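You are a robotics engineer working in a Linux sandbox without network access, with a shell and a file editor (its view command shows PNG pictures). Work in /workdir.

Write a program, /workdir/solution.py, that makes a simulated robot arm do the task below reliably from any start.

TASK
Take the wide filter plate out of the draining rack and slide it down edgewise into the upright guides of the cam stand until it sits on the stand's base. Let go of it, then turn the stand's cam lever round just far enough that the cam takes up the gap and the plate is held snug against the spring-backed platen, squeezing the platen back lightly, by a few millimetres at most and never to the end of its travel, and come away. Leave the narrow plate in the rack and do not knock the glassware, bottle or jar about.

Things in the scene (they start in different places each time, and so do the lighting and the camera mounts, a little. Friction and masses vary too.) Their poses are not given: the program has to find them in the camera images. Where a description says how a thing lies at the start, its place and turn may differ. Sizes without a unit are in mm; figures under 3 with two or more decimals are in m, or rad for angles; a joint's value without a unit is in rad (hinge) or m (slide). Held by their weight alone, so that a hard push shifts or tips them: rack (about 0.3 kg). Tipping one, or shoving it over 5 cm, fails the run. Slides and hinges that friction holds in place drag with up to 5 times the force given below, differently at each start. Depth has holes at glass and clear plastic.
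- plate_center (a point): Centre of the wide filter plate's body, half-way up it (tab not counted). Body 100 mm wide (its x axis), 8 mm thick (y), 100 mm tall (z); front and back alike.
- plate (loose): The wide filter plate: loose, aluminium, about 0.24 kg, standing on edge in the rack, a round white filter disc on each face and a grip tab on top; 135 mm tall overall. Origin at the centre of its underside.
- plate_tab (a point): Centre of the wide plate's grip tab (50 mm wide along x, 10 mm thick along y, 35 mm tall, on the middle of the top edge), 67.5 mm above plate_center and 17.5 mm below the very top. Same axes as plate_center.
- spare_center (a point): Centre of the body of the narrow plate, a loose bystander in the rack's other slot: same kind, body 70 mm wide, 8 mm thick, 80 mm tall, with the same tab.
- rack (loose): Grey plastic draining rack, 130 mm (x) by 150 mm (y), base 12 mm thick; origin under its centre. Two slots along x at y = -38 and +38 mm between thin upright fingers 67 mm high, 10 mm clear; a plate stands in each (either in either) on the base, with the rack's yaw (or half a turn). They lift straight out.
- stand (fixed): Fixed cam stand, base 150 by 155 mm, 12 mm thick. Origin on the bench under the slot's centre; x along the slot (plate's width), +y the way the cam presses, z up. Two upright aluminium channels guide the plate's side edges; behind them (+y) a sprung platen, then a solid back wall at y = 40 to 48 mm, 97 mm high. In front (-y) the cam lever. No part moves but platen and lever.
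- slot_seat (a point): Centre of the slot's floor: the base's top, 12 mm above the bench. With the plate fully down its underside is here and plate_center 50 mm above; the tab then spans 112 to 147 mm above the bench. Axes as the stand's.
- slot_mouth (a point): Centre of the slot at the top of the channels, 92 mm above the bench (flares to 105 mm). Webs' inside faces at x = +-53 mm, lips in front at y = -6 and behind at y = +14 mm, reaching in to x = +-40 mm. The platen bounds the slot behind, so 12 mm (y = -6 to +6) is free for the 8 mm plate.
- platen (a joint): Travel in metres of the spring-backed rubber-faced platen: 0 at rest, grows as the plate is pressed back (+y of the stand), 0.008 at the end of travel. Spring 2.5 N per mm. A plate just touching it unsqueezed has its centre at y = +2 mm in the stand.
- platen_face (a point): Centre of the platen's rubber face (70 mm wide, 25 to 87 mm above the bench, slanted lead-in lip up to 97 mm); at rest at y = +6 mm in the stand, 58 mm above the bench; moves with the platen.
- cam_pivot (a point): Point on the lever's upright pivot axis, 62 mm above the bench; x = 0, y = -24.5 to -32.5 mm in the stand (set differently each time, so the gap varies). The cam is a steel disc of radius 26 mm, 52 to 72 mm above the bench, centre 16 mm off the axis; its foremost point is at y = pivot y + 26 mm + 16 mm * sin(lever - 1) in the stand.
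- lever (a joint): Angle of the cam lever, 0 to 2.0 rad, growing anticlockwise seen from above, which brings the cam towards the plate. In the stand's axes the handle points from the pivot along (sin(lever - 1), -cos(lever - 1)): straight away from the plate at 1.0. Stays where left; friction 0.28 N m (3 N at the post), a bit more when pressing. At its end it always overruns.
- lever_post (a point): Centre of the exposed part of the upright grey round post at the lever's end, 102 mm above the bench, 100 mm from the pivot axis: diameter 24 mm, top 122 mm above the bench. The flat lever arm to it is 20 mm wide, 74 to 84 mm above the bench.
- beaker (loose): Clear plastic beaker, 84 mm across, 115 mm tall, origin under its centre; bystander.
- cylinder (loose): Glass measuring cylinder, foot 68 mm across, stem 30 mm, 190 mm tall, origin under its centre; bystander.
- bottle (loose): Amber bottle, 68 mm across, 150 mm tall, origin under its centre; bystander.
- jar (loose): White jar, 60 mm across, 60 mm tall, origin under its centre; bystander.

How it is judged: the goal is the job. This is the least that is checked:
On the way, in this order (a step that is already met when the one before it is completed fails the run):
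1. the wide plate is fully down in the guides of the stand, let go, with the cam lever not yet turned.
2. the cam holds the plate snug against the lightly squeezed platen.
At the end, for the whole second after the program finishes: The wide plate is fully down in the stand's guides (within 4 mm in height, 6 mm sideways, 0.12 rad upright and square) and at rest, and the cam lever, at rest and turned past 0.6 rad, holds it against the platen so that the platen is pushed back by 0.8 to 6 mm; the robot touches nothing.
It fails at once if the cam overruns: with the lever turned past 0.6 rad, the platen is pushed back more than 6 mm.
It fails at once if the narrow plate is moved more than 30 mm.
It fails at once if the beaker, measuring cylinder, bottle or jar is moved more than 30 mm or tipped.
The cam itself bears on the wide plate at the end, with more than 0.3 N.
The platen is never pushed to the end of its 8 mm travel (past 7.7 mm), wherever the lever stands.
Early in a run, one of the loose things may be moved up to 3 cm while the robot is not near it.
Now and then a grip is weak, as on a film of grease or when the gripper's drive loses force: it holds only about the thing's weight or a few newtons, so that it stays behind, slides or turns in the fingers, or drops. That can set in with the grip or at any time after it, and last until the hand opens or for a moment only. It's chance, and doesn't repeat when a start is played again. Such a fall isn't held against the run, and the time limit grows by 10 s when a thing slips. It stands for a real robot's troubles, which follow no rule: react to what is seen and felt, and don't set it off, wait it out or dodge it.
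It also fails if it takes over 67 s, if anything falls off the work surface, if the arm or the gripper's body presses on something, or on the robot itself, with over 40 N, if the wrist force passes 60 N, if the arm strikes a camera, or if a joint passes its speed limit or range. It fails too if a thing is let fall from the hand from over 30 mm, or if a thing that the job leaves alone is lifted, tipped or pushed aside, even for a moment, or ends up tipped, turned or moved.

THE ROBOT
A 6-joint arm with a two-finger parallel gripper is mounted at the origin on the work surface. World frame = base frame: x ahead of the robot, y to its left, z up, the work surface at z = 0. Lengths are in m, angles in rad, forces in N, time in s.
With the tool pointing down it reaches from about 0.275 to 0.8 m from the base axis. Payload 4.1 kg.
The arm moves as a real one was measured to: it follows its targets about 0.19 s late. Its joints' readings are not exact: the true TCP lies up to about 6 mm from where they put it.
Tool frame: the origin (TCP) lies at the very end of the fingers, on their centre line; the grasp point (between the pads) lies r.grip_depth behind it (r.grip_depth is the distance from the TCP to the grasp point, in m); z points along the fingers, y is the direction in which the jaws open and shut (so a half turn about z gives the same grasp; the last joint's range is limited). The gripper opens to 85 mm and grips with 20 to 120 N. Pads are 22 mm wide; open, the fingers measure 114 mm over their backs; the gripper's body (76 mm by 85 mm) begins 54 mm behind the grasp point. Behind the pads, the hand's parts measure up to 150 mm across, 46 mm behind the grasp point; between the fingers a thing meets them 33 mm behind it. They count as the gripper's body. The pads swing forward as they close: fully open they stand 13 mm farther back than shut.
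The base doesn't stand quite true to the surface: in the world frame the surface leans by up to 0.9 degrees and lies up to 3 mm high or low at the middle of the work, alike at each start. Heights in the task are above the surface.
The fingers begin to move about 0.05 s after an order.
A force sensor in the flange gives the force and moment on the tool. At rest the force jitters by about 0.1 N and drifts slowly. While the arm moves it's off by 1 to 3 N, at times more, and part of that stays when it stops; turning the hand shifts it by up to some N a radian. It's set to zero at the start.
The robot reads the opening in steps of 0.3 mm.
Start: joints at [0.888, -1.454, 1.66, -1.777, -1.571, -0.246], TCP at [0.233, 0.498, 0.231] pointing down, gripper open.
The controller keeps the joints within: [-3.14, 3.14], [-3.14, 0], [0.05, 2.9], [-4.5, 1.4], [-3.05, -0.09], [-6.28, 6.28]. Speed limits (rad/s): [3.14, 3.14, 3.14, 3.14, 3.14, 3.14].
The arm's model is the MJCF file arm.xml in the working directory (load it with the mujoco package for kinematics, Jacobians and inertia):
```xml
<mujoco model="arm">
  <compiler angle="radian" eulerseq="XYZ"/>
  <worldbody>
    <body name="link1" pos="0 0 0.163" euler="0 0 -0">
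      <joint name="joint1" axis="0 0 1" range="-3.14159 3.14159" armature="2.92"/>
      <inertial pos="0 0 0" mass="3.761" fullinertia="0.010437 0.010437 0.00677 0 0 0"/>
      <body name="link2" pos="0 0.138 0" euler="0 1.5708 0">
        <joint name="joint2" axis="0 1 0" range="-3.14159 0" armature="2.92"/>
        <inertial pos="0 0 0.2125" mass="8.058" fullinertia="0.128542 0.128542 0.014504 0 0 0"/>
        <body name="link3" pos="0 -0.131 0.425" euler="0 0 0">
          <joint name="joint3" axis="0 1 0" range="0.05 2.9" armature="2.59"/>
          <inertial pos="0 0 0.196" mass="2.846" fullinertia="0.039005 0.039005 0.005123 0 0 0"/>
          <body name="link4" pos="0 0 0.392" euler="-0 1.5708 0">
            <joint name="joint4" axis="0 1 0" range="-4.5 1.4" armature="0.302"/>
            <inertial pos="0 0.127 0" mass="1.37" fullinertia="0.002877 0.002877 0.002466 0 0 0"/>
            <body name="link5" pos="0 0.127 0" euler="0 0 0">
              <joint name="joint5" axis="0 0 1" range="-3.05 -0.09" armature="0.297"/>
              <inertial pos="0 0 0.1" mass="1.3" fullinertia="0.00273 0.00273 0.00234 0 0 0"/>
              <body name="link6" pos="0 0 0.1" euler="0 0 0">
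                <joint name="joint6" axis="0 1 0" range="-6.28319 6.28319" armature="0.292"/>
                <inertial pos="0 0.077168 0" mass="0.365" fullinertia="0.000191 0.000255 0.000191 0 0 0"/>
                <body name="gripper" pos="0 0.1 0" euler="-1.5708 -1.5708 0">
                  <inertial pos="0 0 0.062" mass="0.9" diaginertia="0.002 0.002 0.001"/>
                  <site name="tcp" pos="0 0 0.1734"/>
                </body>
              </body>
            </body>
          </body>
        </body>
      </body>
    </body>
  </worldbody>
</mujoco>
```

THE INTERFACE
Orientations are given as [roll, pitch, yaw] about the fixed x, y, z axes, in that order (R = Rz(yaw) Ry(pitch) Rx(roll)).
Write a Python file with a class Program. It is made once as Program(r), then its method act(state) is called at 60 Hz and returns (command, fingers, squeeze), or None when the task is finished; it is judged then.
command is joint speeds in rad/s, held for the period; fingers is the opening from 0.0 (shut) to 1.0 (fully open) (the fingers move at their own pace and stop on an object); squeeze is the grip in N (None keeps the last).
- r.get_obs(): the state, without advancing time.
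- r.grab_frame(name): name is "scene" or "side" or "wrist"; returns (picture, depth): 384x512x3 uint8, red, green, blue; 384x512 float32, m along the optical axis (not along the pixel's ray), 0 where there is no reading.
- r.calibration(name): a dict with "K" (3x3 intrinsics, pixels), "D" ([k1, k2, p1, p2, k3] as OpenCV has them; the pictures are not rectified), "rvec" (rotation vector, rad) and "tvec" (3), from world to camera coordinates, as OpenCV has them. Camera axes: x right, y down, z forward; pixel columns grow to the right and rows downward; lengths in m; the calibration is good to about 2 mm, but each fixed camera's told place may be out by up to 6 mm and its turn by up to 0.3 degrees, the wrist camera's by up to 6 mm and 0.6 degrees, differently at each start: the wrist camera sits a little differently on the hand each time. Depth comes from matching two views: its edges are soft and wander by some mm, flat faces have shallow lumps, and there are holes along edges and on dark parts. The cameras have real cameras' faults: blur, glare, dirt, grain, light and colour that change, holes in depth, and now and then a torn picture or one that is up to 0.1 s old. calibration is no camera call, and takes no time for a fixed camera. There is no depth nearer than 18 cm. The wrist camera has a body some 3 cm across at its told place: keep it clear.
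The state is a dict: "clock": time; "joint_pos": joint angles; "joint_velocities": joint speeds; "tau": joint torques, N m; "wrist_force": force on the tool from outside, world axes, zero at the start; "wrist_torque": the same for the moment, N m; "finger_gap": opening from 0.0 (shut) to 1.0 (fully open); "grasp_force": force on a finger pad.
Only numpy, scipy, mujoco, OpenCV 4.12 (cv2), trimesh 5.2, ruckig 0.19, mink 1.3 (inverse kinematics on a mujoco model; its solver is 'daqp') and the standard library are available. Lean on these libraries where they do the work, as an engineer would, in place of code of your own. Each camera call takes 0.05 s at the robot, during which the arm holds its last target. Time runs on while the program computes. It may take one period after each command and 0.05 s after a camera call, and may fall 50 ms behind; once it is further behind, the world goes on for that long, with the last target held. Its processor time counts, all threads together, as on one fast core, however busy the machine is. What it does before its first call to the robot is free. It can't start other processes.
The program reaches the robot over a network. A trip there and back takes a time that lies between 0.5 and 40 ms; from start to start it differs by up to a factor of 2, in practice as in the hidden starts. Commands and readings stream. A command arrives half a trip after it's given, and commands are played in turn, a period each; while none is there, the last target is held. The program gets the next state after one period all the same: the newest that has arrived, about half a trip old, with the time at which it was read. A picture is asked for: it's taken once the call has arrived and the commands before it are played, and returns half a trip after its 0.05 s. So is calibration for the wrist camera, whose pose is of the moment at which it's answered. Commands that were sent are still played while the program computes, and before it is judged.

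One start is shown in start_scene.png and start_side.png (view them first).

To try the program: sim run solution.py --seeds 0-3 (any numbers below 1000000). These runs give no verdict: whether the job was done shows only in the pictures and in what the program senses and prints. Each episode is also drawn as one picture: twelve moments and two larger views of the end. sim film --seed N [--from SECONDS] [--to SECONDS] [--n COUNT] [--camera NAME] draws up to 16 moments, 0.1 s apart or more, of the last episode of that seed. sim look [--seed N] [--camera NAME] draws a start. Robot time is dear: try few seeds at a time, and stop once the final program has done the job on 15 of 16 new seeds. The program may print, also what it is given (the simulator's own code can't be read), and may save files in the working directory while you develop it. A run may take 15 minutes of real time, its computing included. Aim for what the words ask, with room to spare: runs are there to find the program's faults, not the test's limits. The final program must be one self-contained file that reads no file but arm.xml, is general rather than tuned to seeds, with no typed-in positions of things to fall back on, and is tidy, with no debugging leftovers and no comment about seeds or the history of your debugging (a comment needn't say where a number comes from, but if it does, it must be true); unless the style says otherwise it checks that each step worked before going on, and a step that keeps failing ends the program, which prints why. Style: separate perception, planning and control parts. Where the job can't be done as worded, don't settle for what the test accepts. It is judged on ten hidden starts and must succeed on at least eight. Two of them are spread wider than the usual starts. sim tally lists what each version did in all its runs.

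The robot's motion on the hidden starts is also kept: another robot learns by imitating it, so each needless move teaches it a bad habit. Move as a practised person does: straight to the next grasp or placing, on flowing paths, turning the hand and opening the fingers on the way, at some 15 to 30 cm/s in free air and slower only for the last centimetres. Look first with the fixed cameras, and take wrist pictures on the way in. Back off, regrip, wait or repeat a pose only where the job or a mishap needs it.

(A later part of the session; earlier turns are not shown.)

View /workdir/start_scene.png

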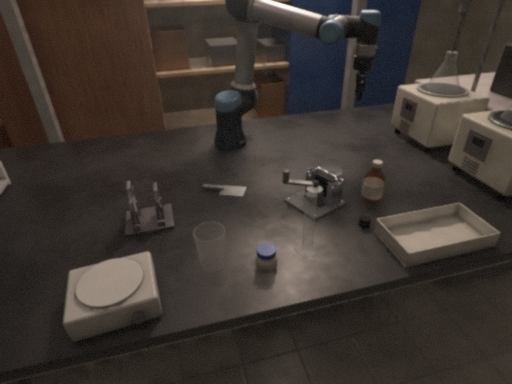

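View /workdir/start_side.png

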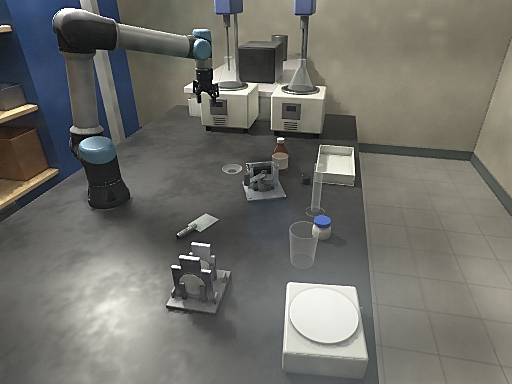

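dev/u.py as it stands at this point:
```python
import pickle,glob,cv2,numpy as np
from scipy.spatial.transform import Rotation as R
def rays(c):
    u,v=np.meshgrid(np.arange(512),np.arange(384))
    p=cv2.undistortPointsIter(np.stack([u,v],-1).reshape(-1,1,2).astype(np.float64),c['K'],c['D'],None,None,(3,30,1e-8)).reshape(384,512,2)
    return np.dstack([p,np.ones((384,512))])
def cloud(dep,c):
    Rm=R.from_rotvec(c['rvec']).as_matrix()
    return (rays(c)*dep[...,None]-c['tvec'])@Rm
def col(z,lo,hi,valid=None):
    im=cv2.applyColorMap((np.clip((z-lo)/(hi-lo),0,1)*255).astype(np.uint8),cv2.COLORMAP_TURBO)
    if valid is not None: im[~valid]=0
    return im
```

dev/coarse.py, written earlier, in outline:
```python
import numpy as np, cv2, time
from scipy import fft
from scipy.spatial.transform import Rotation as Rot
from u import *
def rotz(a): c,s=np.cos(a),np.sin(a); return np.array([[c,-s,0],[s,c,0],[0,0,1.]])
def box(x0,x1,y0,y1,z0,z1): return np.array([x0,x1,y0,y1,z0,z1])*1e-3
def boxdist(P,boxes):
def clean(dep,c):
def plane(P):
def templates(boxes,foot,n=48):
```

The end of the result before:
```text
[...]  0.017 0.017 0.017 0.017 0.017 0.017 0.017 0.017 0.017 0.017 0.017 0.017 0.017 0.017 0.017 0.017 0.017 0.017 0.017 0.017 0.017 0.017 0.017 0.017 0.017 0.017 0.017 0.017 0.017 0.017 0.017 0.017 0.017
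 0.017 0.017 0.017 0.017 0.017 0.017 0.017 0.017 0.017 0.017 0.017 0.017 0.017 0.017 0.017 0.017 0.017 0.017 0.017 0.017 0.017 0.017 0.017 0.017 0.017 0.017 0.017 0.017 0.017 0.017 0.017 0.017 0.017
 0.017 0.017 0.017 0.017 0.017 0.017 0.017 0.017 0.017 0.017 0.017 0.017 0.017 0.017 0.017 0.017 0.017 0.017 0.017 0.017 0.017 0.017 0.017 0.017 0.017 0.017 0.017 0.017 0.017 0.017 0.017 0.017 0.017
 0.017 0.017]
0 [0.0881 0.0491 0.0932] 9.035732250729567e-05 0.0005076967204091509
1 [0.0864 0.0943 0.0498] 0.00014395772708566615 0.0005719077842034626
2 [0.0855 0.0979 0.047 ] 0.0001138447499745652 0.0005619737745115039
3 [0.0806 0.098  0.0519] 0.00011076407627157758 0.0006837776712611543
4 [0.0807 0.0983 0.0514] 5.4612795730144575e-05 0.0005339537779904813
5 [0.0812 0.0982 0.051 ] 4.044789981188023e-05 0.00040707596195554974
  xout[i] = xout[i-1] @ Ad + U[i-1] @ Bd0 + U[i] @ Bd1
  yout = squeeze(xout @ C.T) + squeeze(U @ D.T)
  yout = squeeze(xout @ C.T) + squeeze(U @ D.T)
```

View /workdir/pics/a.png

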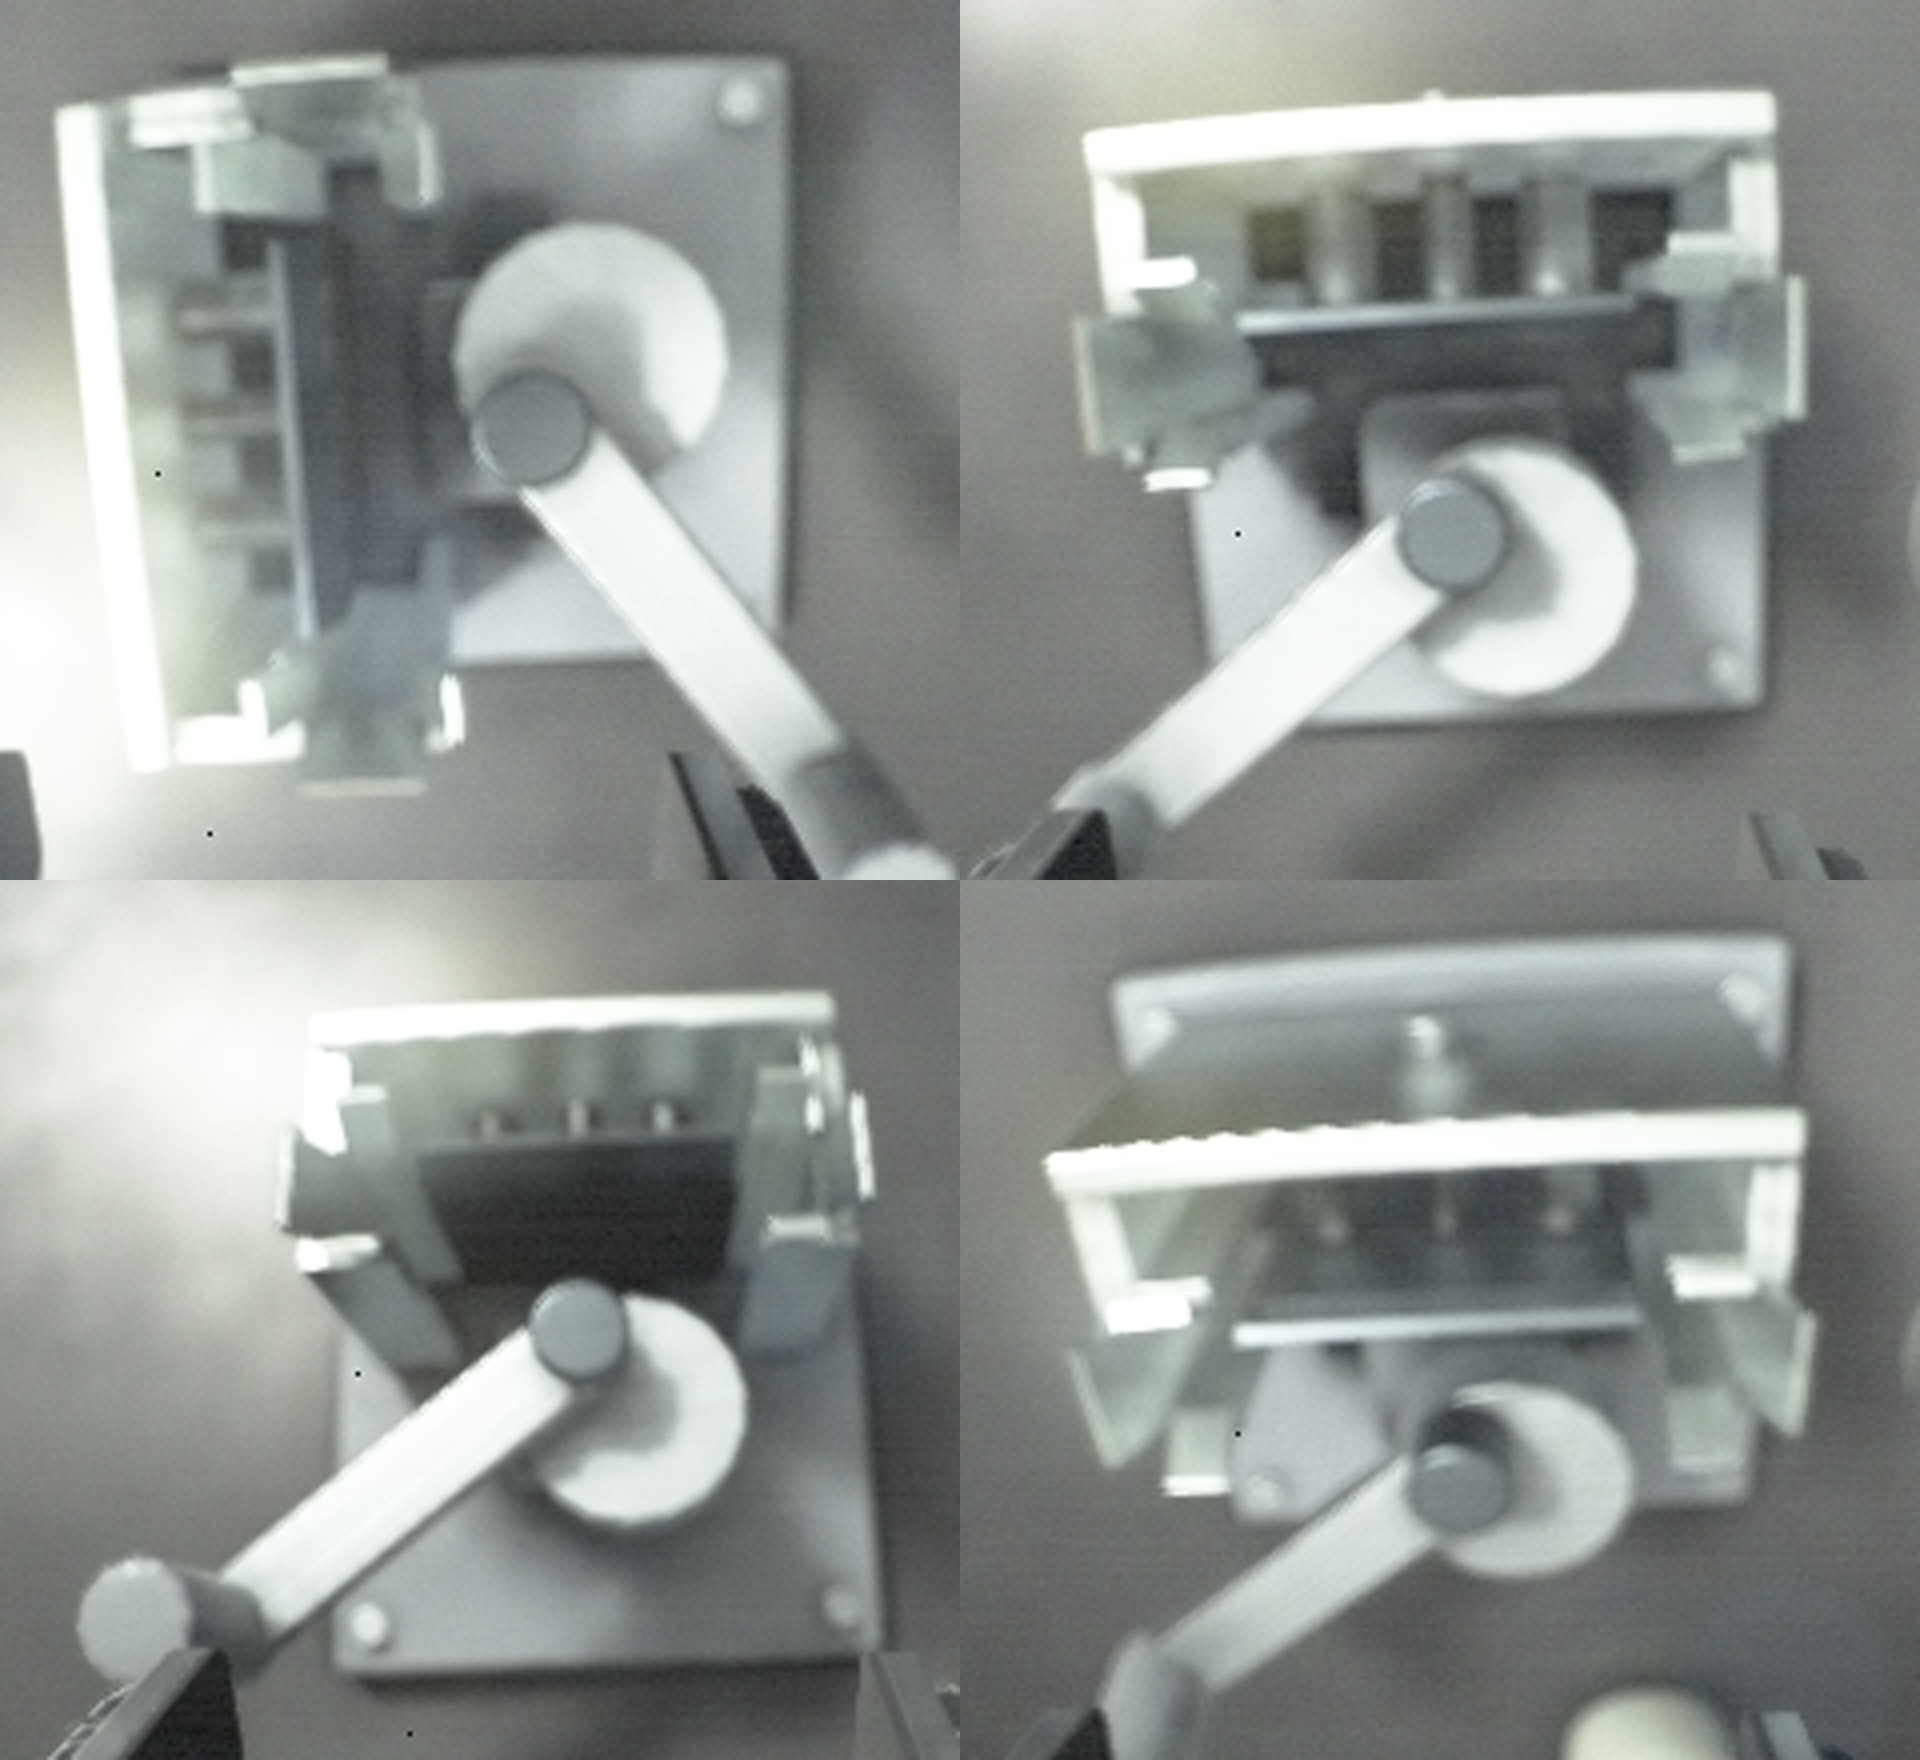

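```bash
cd /workdir; cat > dev/v5.py <<'E'
from u import *
from coarse import rotz
np.set_printoptions(precision=4,suppress=True,linewidth=200)
d=pickle.load(open('data/ex_0.655_0.090.pkl','rb'))
V={v[0]:v for v in d['views']}
def level(v):
    dep=v[1][1];P=cloud(dep,v[2]);Q=P[dep>0];t=Q[(abs(Q[:,2])<.025)&(Q[:,0]<.9)][::5]
    A=np.c_[t[:,:2],np.ones(len(t))];m=np.ones(len(t),bool)
    for tol in(.01,.005,.003,.002):
        k=np.linalg.lstsq(A[m],t[m,2],rcond=None)[0];m=abs(A@k-t[:,2])<tol
    print(v[0],k,k@[.6,0,1],np.std((A@k-t[:,2])[m]))
    n=np.r_[-k[:2],1];n/=np.linalg.norm(n);ex=np.cross([0,1,0],n);ex/=np.linalg.norm(ex);B=np.c_[ex,np.cross(n,ex),n]
    return B,np.array([0,0,k[2]]),(P-[0,0,k[2]])@B
def ortho(v,o,z,B,b0,half=110,s=4):
    g=(np.arange(-half*s,half*s)+.5)/s*1e-3;X,Y=np.meshgrid(g,-g)
    P=(np.c_[X.ravel(),Y.ravel(),np.full(X.size,z)]@rotz(o[2]).T+np.r_[o[:2],0])@B.T+b0
    c=v[2];uv=cv2.projectPoints(P,c['rvec'],c['tvec'],c['K'],c['D'])[0].reshape(len(g),len(g),2).astype(np.float32)
    return cv2.remap(v[1][0],uv[...,0],uv[...,1],cv2.INTER_CUBIC)[...,::-1].copy()
def gridl(im,half=110,s=4):
    o=im.copy()
    for k in range(-half,half,10):
        p=(k+half)*s;c=(0,0,255) if k==0 else (0,255,255) if k%50==0 else (255,128,0)
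        cv2.line(o,(p,0),(p,9999),c);cv2.line(o,(0,p),(9999,p),c)
    return cv2.addWeighted(im,.7,o,.3,0)
if __name__=='__main__':
    for v in d['views']: level(v)
    o=np.array([.6575,.0885,.325])
    v=V['stand1'];B,b0,P=level(v);Q=(P[v[1][1]>0]-np.r_[o[:2],0])@rotz(o[2]);Q=Q[np.argsort(Q[:,2])]
    im=np.zeros((880,880,3),np.uint8);C=col(Q[:,2][None],0,.125)[0]
    for q,c in zip(Q,C):
        if abs(q[:2]).max()<.11: cv2.circle(im,(int(q[0]*4000+440),int(440-q[1]*4000)),2,c.tolist(),-1)
    print('z hist',[(int(b),int(n)) for n,b in zip(*np.histogram(Q[abs(Q[:,:2]).max(1)<.12,2]*1e3,np.arange(-5.5,130,1)+0)) if n>60])
    v2=V['stand6'];B2,b2,_=level(v2);v4=V['stand4'];B4,b4,_=level(v4)
    cv2.imwrite('pics/a.png',np.vstack([np.hstack([gridl(im),gridl(ortho(v,o,.012,B,b0))]),np.hstack([gridl(ortho(v,o,.097,B,b0)),gridl(ortho(v4,o,.097,B4,b4))])]))
E
python dev/v5.py
```

View /workdir/pics/a.png

```text
start [-0.0087  0.      0.0093] 0.004053560948939117 0.0007855109471488994
stand0 [-0.0074 -0.0088  0.0093] 0.004848982205602333 0.0008042123862083444
stand1 [-0.0075 -0.0075  0.0091] 0.004654984028301325 0.000762130087849082
stand2 [-0.0075 -0.0075  0.009 ] 0.004552073323461242 0.0007191875076835728
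stand3 [-0.0073 -0.0074  0.0089] 0.004546814027149471 0.0007289445124426184
stand4 [-0.0057 -0.0111  0.0078] 0.004389213014227698 0.0007393842910613977
stand5 [ 0.001  -0.008   0.0012] 0.0018329960290023963 0.0007231060493216052
stand6 [-0.0107 -0.0124  0.0125] 0.006034944649107929 0.0007913482695743596
stand7 [-0.0095 -0.0009  0.0102] 0.004451950830355599 0.0007900468823007982
stand8 [-0.0042 -0.0149  0.0066] 0.004075249572583007 0.0007407967415791648
stand9 [-0.0082 -0.0082  0.0097] 0.004780717102605982 0.0007990145015872009
rack0 [-0.0101 -0.0112  0.0092] 0.0031535672709211244 0.0008051704284218744
rack1 [-0.0113 -0.0122  0.009 ] 0.0021969276926148045 0.0007716378497145305
rack2 [-0.011  -0.0121  0.0088] 0.0021462332727125773 0.0007328692029838711
rack3 [-0.004  -0.015   0.0019] -0.0004977182769634104 0.000726534059641271
rack4 [-0.0111 -0.0121  0.009 ] 0.002287937506673679 0.0007394952198755752
rack5 [-0.0111 -0.0121  0.0088] 0.002164670426088571 0.0007082152982024358
grip [-0.0112 -0.012   0.0089] 0.0022512355055326677 0.0007156374767674094
lift [-0.011  -0.0122  0.009 ] 0.002361650596653637 0.0008127701280033164
over [-0.007  -0.0072  0.009 ] 0.004760570915591151 0.0008164335349557215
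over2 [-0.007  -0.0072  0.0089] 0.0046657135057726635 0.0007974213078529848
stand1 [-0.0075 -0.0075  0.0091] 0.004654984028301325 0.000762130087849082
z hist [(-2, 445), (-1, 3755), (0, 7362), (0, 3636), (1, 650), (2, 129), (3, 91), (4, 103), (5, 91), (6, 85), (7, 94), (8, 110), (9, 242), (10, 1226), (11, 2392), (12, 1273), (13, 381), (14, 175), (15, 132), (16, 132), (17, 142), (18, 103), (19, 88), (20, 62), (21, 61), (29, 65), (40, 61), (43, 65), (44, 102), (45, 116), (46, 109), (51, 63), (52, 67), (56, 64), (59, 87), (60, 111), (61, 136), (62, 160), (63, 195), (64, 169), (65, 117), (66, 75), (67, 63), (68, 82), (69, 108), (70, 418), (71, 717), (72, 354), (73, 99), (74, 79), (75, 90), (76, 80), (77, 94), (78, 102), (79, 93), (80, 118), (81, 148), (82, 354), (83, 738), (84, 405), (85, 155), (86, 136), (87, 181), (88, 323), (89, 443), (90, 295), (91, 229), (92, 246), (93, 266), (94, 293), (95, 377), (96, 454), (97, 214), (98, 102), (99, 103), (100, 116), (101, 129), (102, 90), (120, 73), (121, 147)]
stand6 [-0.0107 -0.0124  0.0125] 0.006034944649107929 0.0007913482695743596
stand4 [-0.0057 -0.0111  0.0078] 0.004389213014227698 0.0007393842910613977
```

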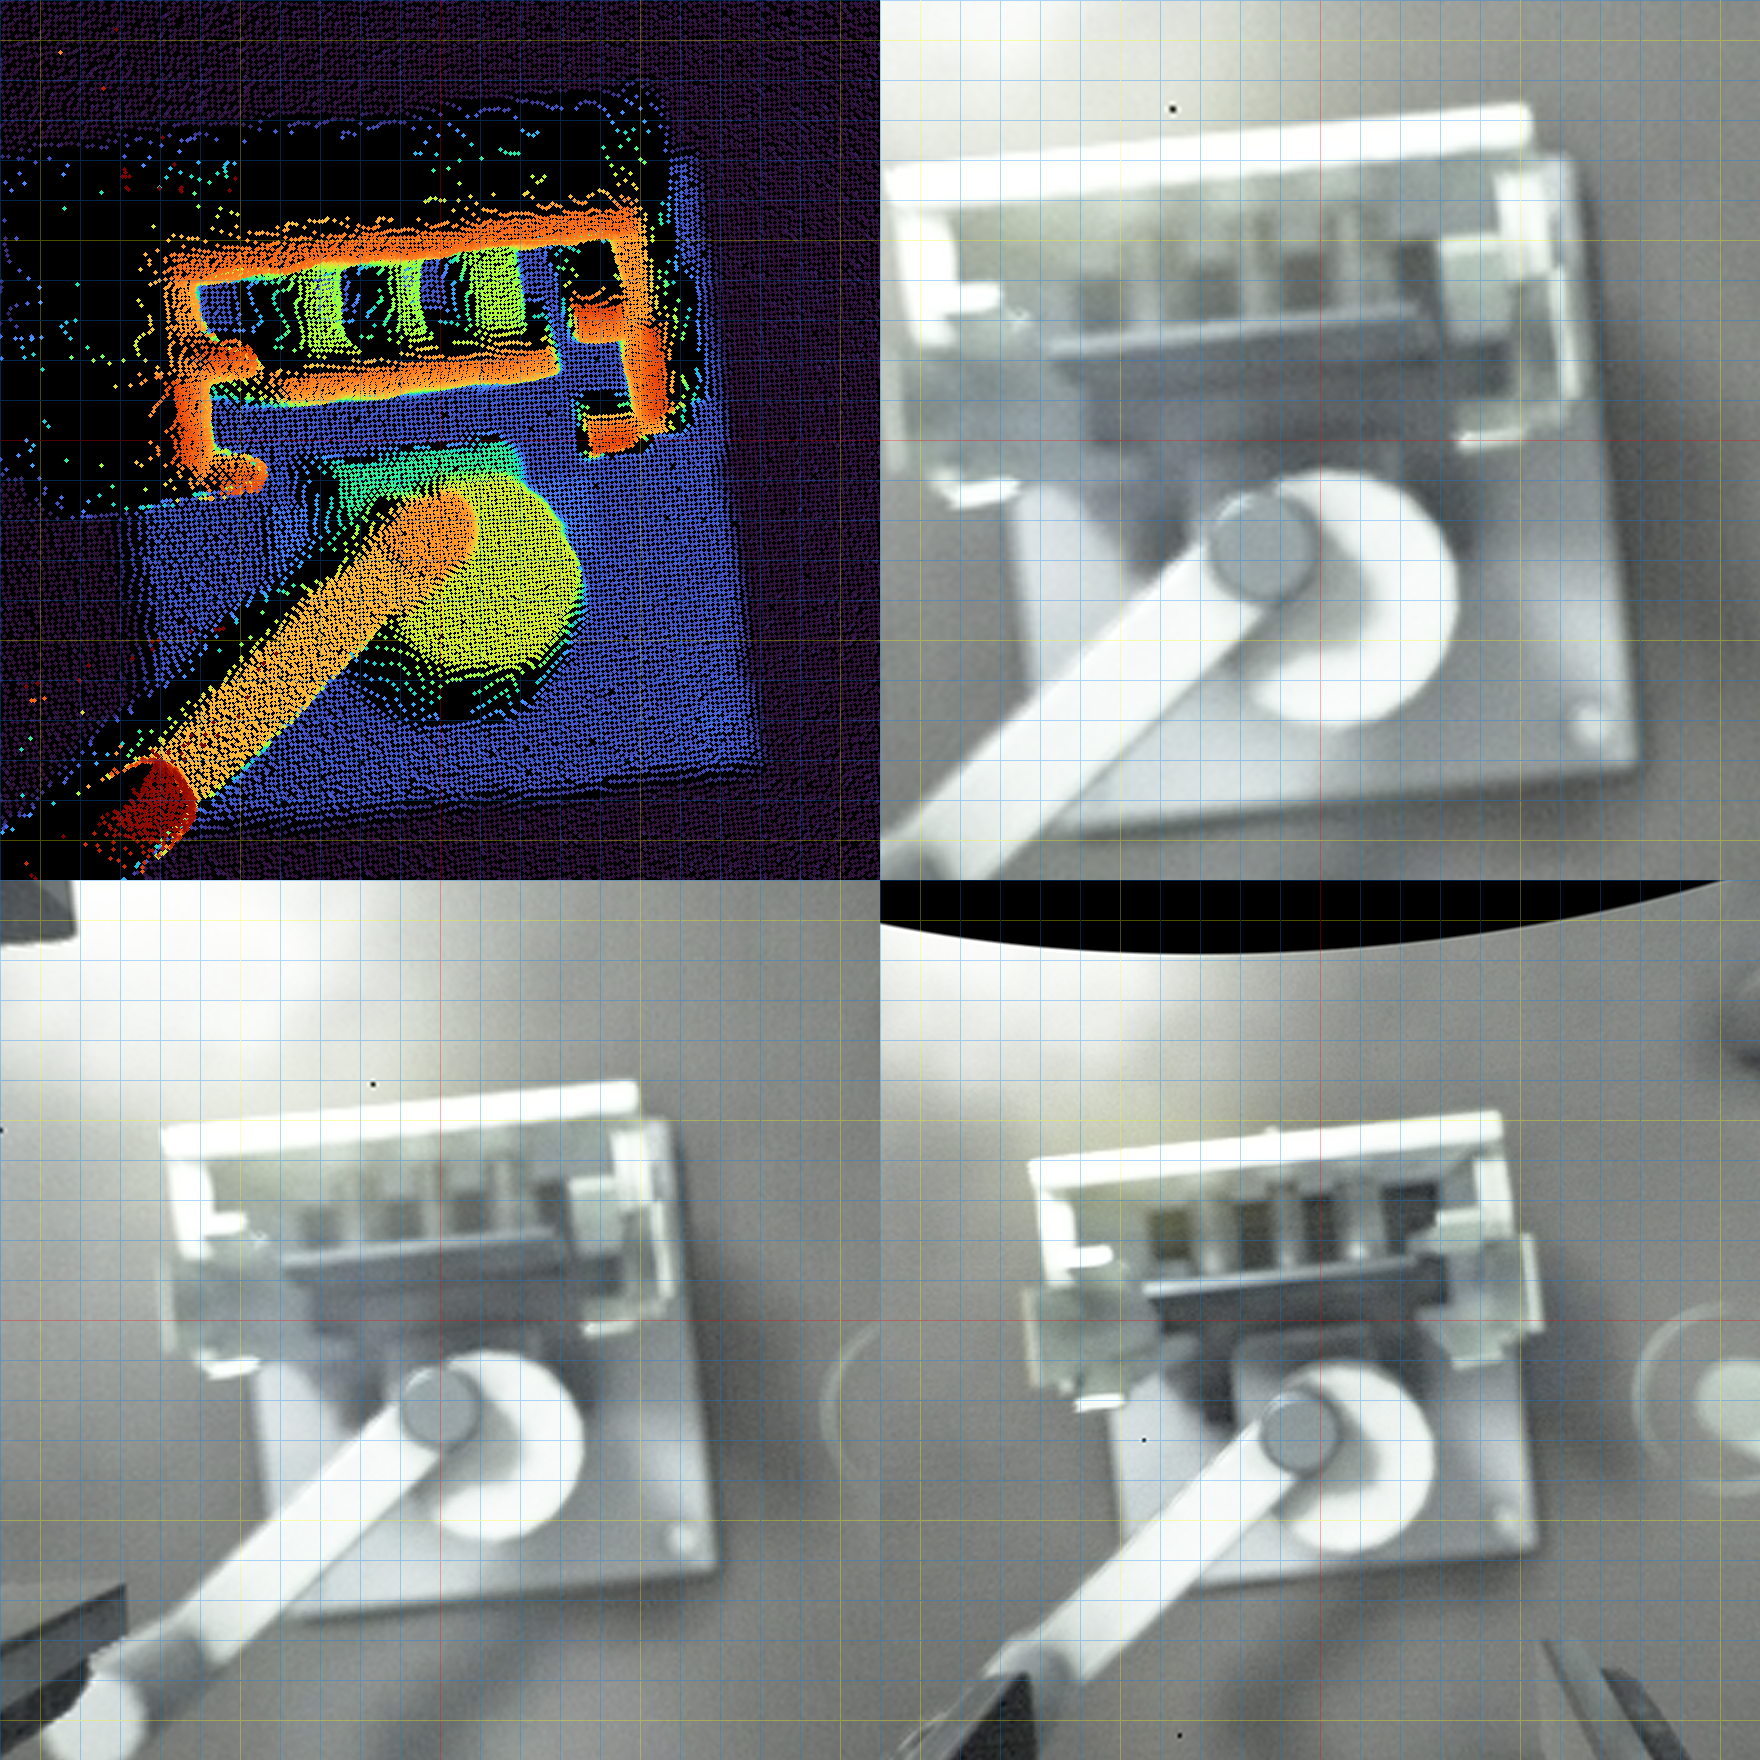

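```bash
cd /workdir; cat > dev/v6.py <<'E'
from v5 import *
def top(v,o,lo=0,hi=.125):
    B,b0,P=level(v);Q=(P[v[1][1]>0]-np.r_[o[:2],0])@rotz(o[2]);Q=Q[abs(Q[:,:2]).max(1)<.11];Q=Q[np.argsort(Q[:,2])]
    im=np.zeros((880,880,3),np.uint8);C=col(Q[:,2][None],lo,hi)[0]
    for q,c in zip(Q,C): cv2.circle(im,(int(q[0]*4000+440),int(440-q[1]*4000)),2,c.tolist(),-1)
    return gridl(im),Q
def orth(v,o,z):
    B,b0,_=level(v);return gridl(ortho(v,o,z,B,b0))
o=np.array([.6515,.0922,.425]);o2=np.array([.6495,.0855,.425]);k=np.array([.612,-.338,.06])
cv2.imwrite('pics/a.png',np.vstack([np.hstack([top(V['stand1'],o)[0],orth(V['stand2'],o,.103)]),np.hstack([top(V['stand6'],o2)[0],orth(V['stand4'],o2,.1)])]))
cv2.imwrite('pics/b.png',np.vstack([np.hstack([top(V['rack0'],k,0,.1)[0],top(V['rack1'],k,0,.1)[0]]),np.hstack([top(V['rack3'],k,0,.1)[0],orth(V['rack3'],k,.067)])]))
E
python dev/v6.py >/dev/null
```

View /workdir/pics/a.png

View /workdir/pics/b.png

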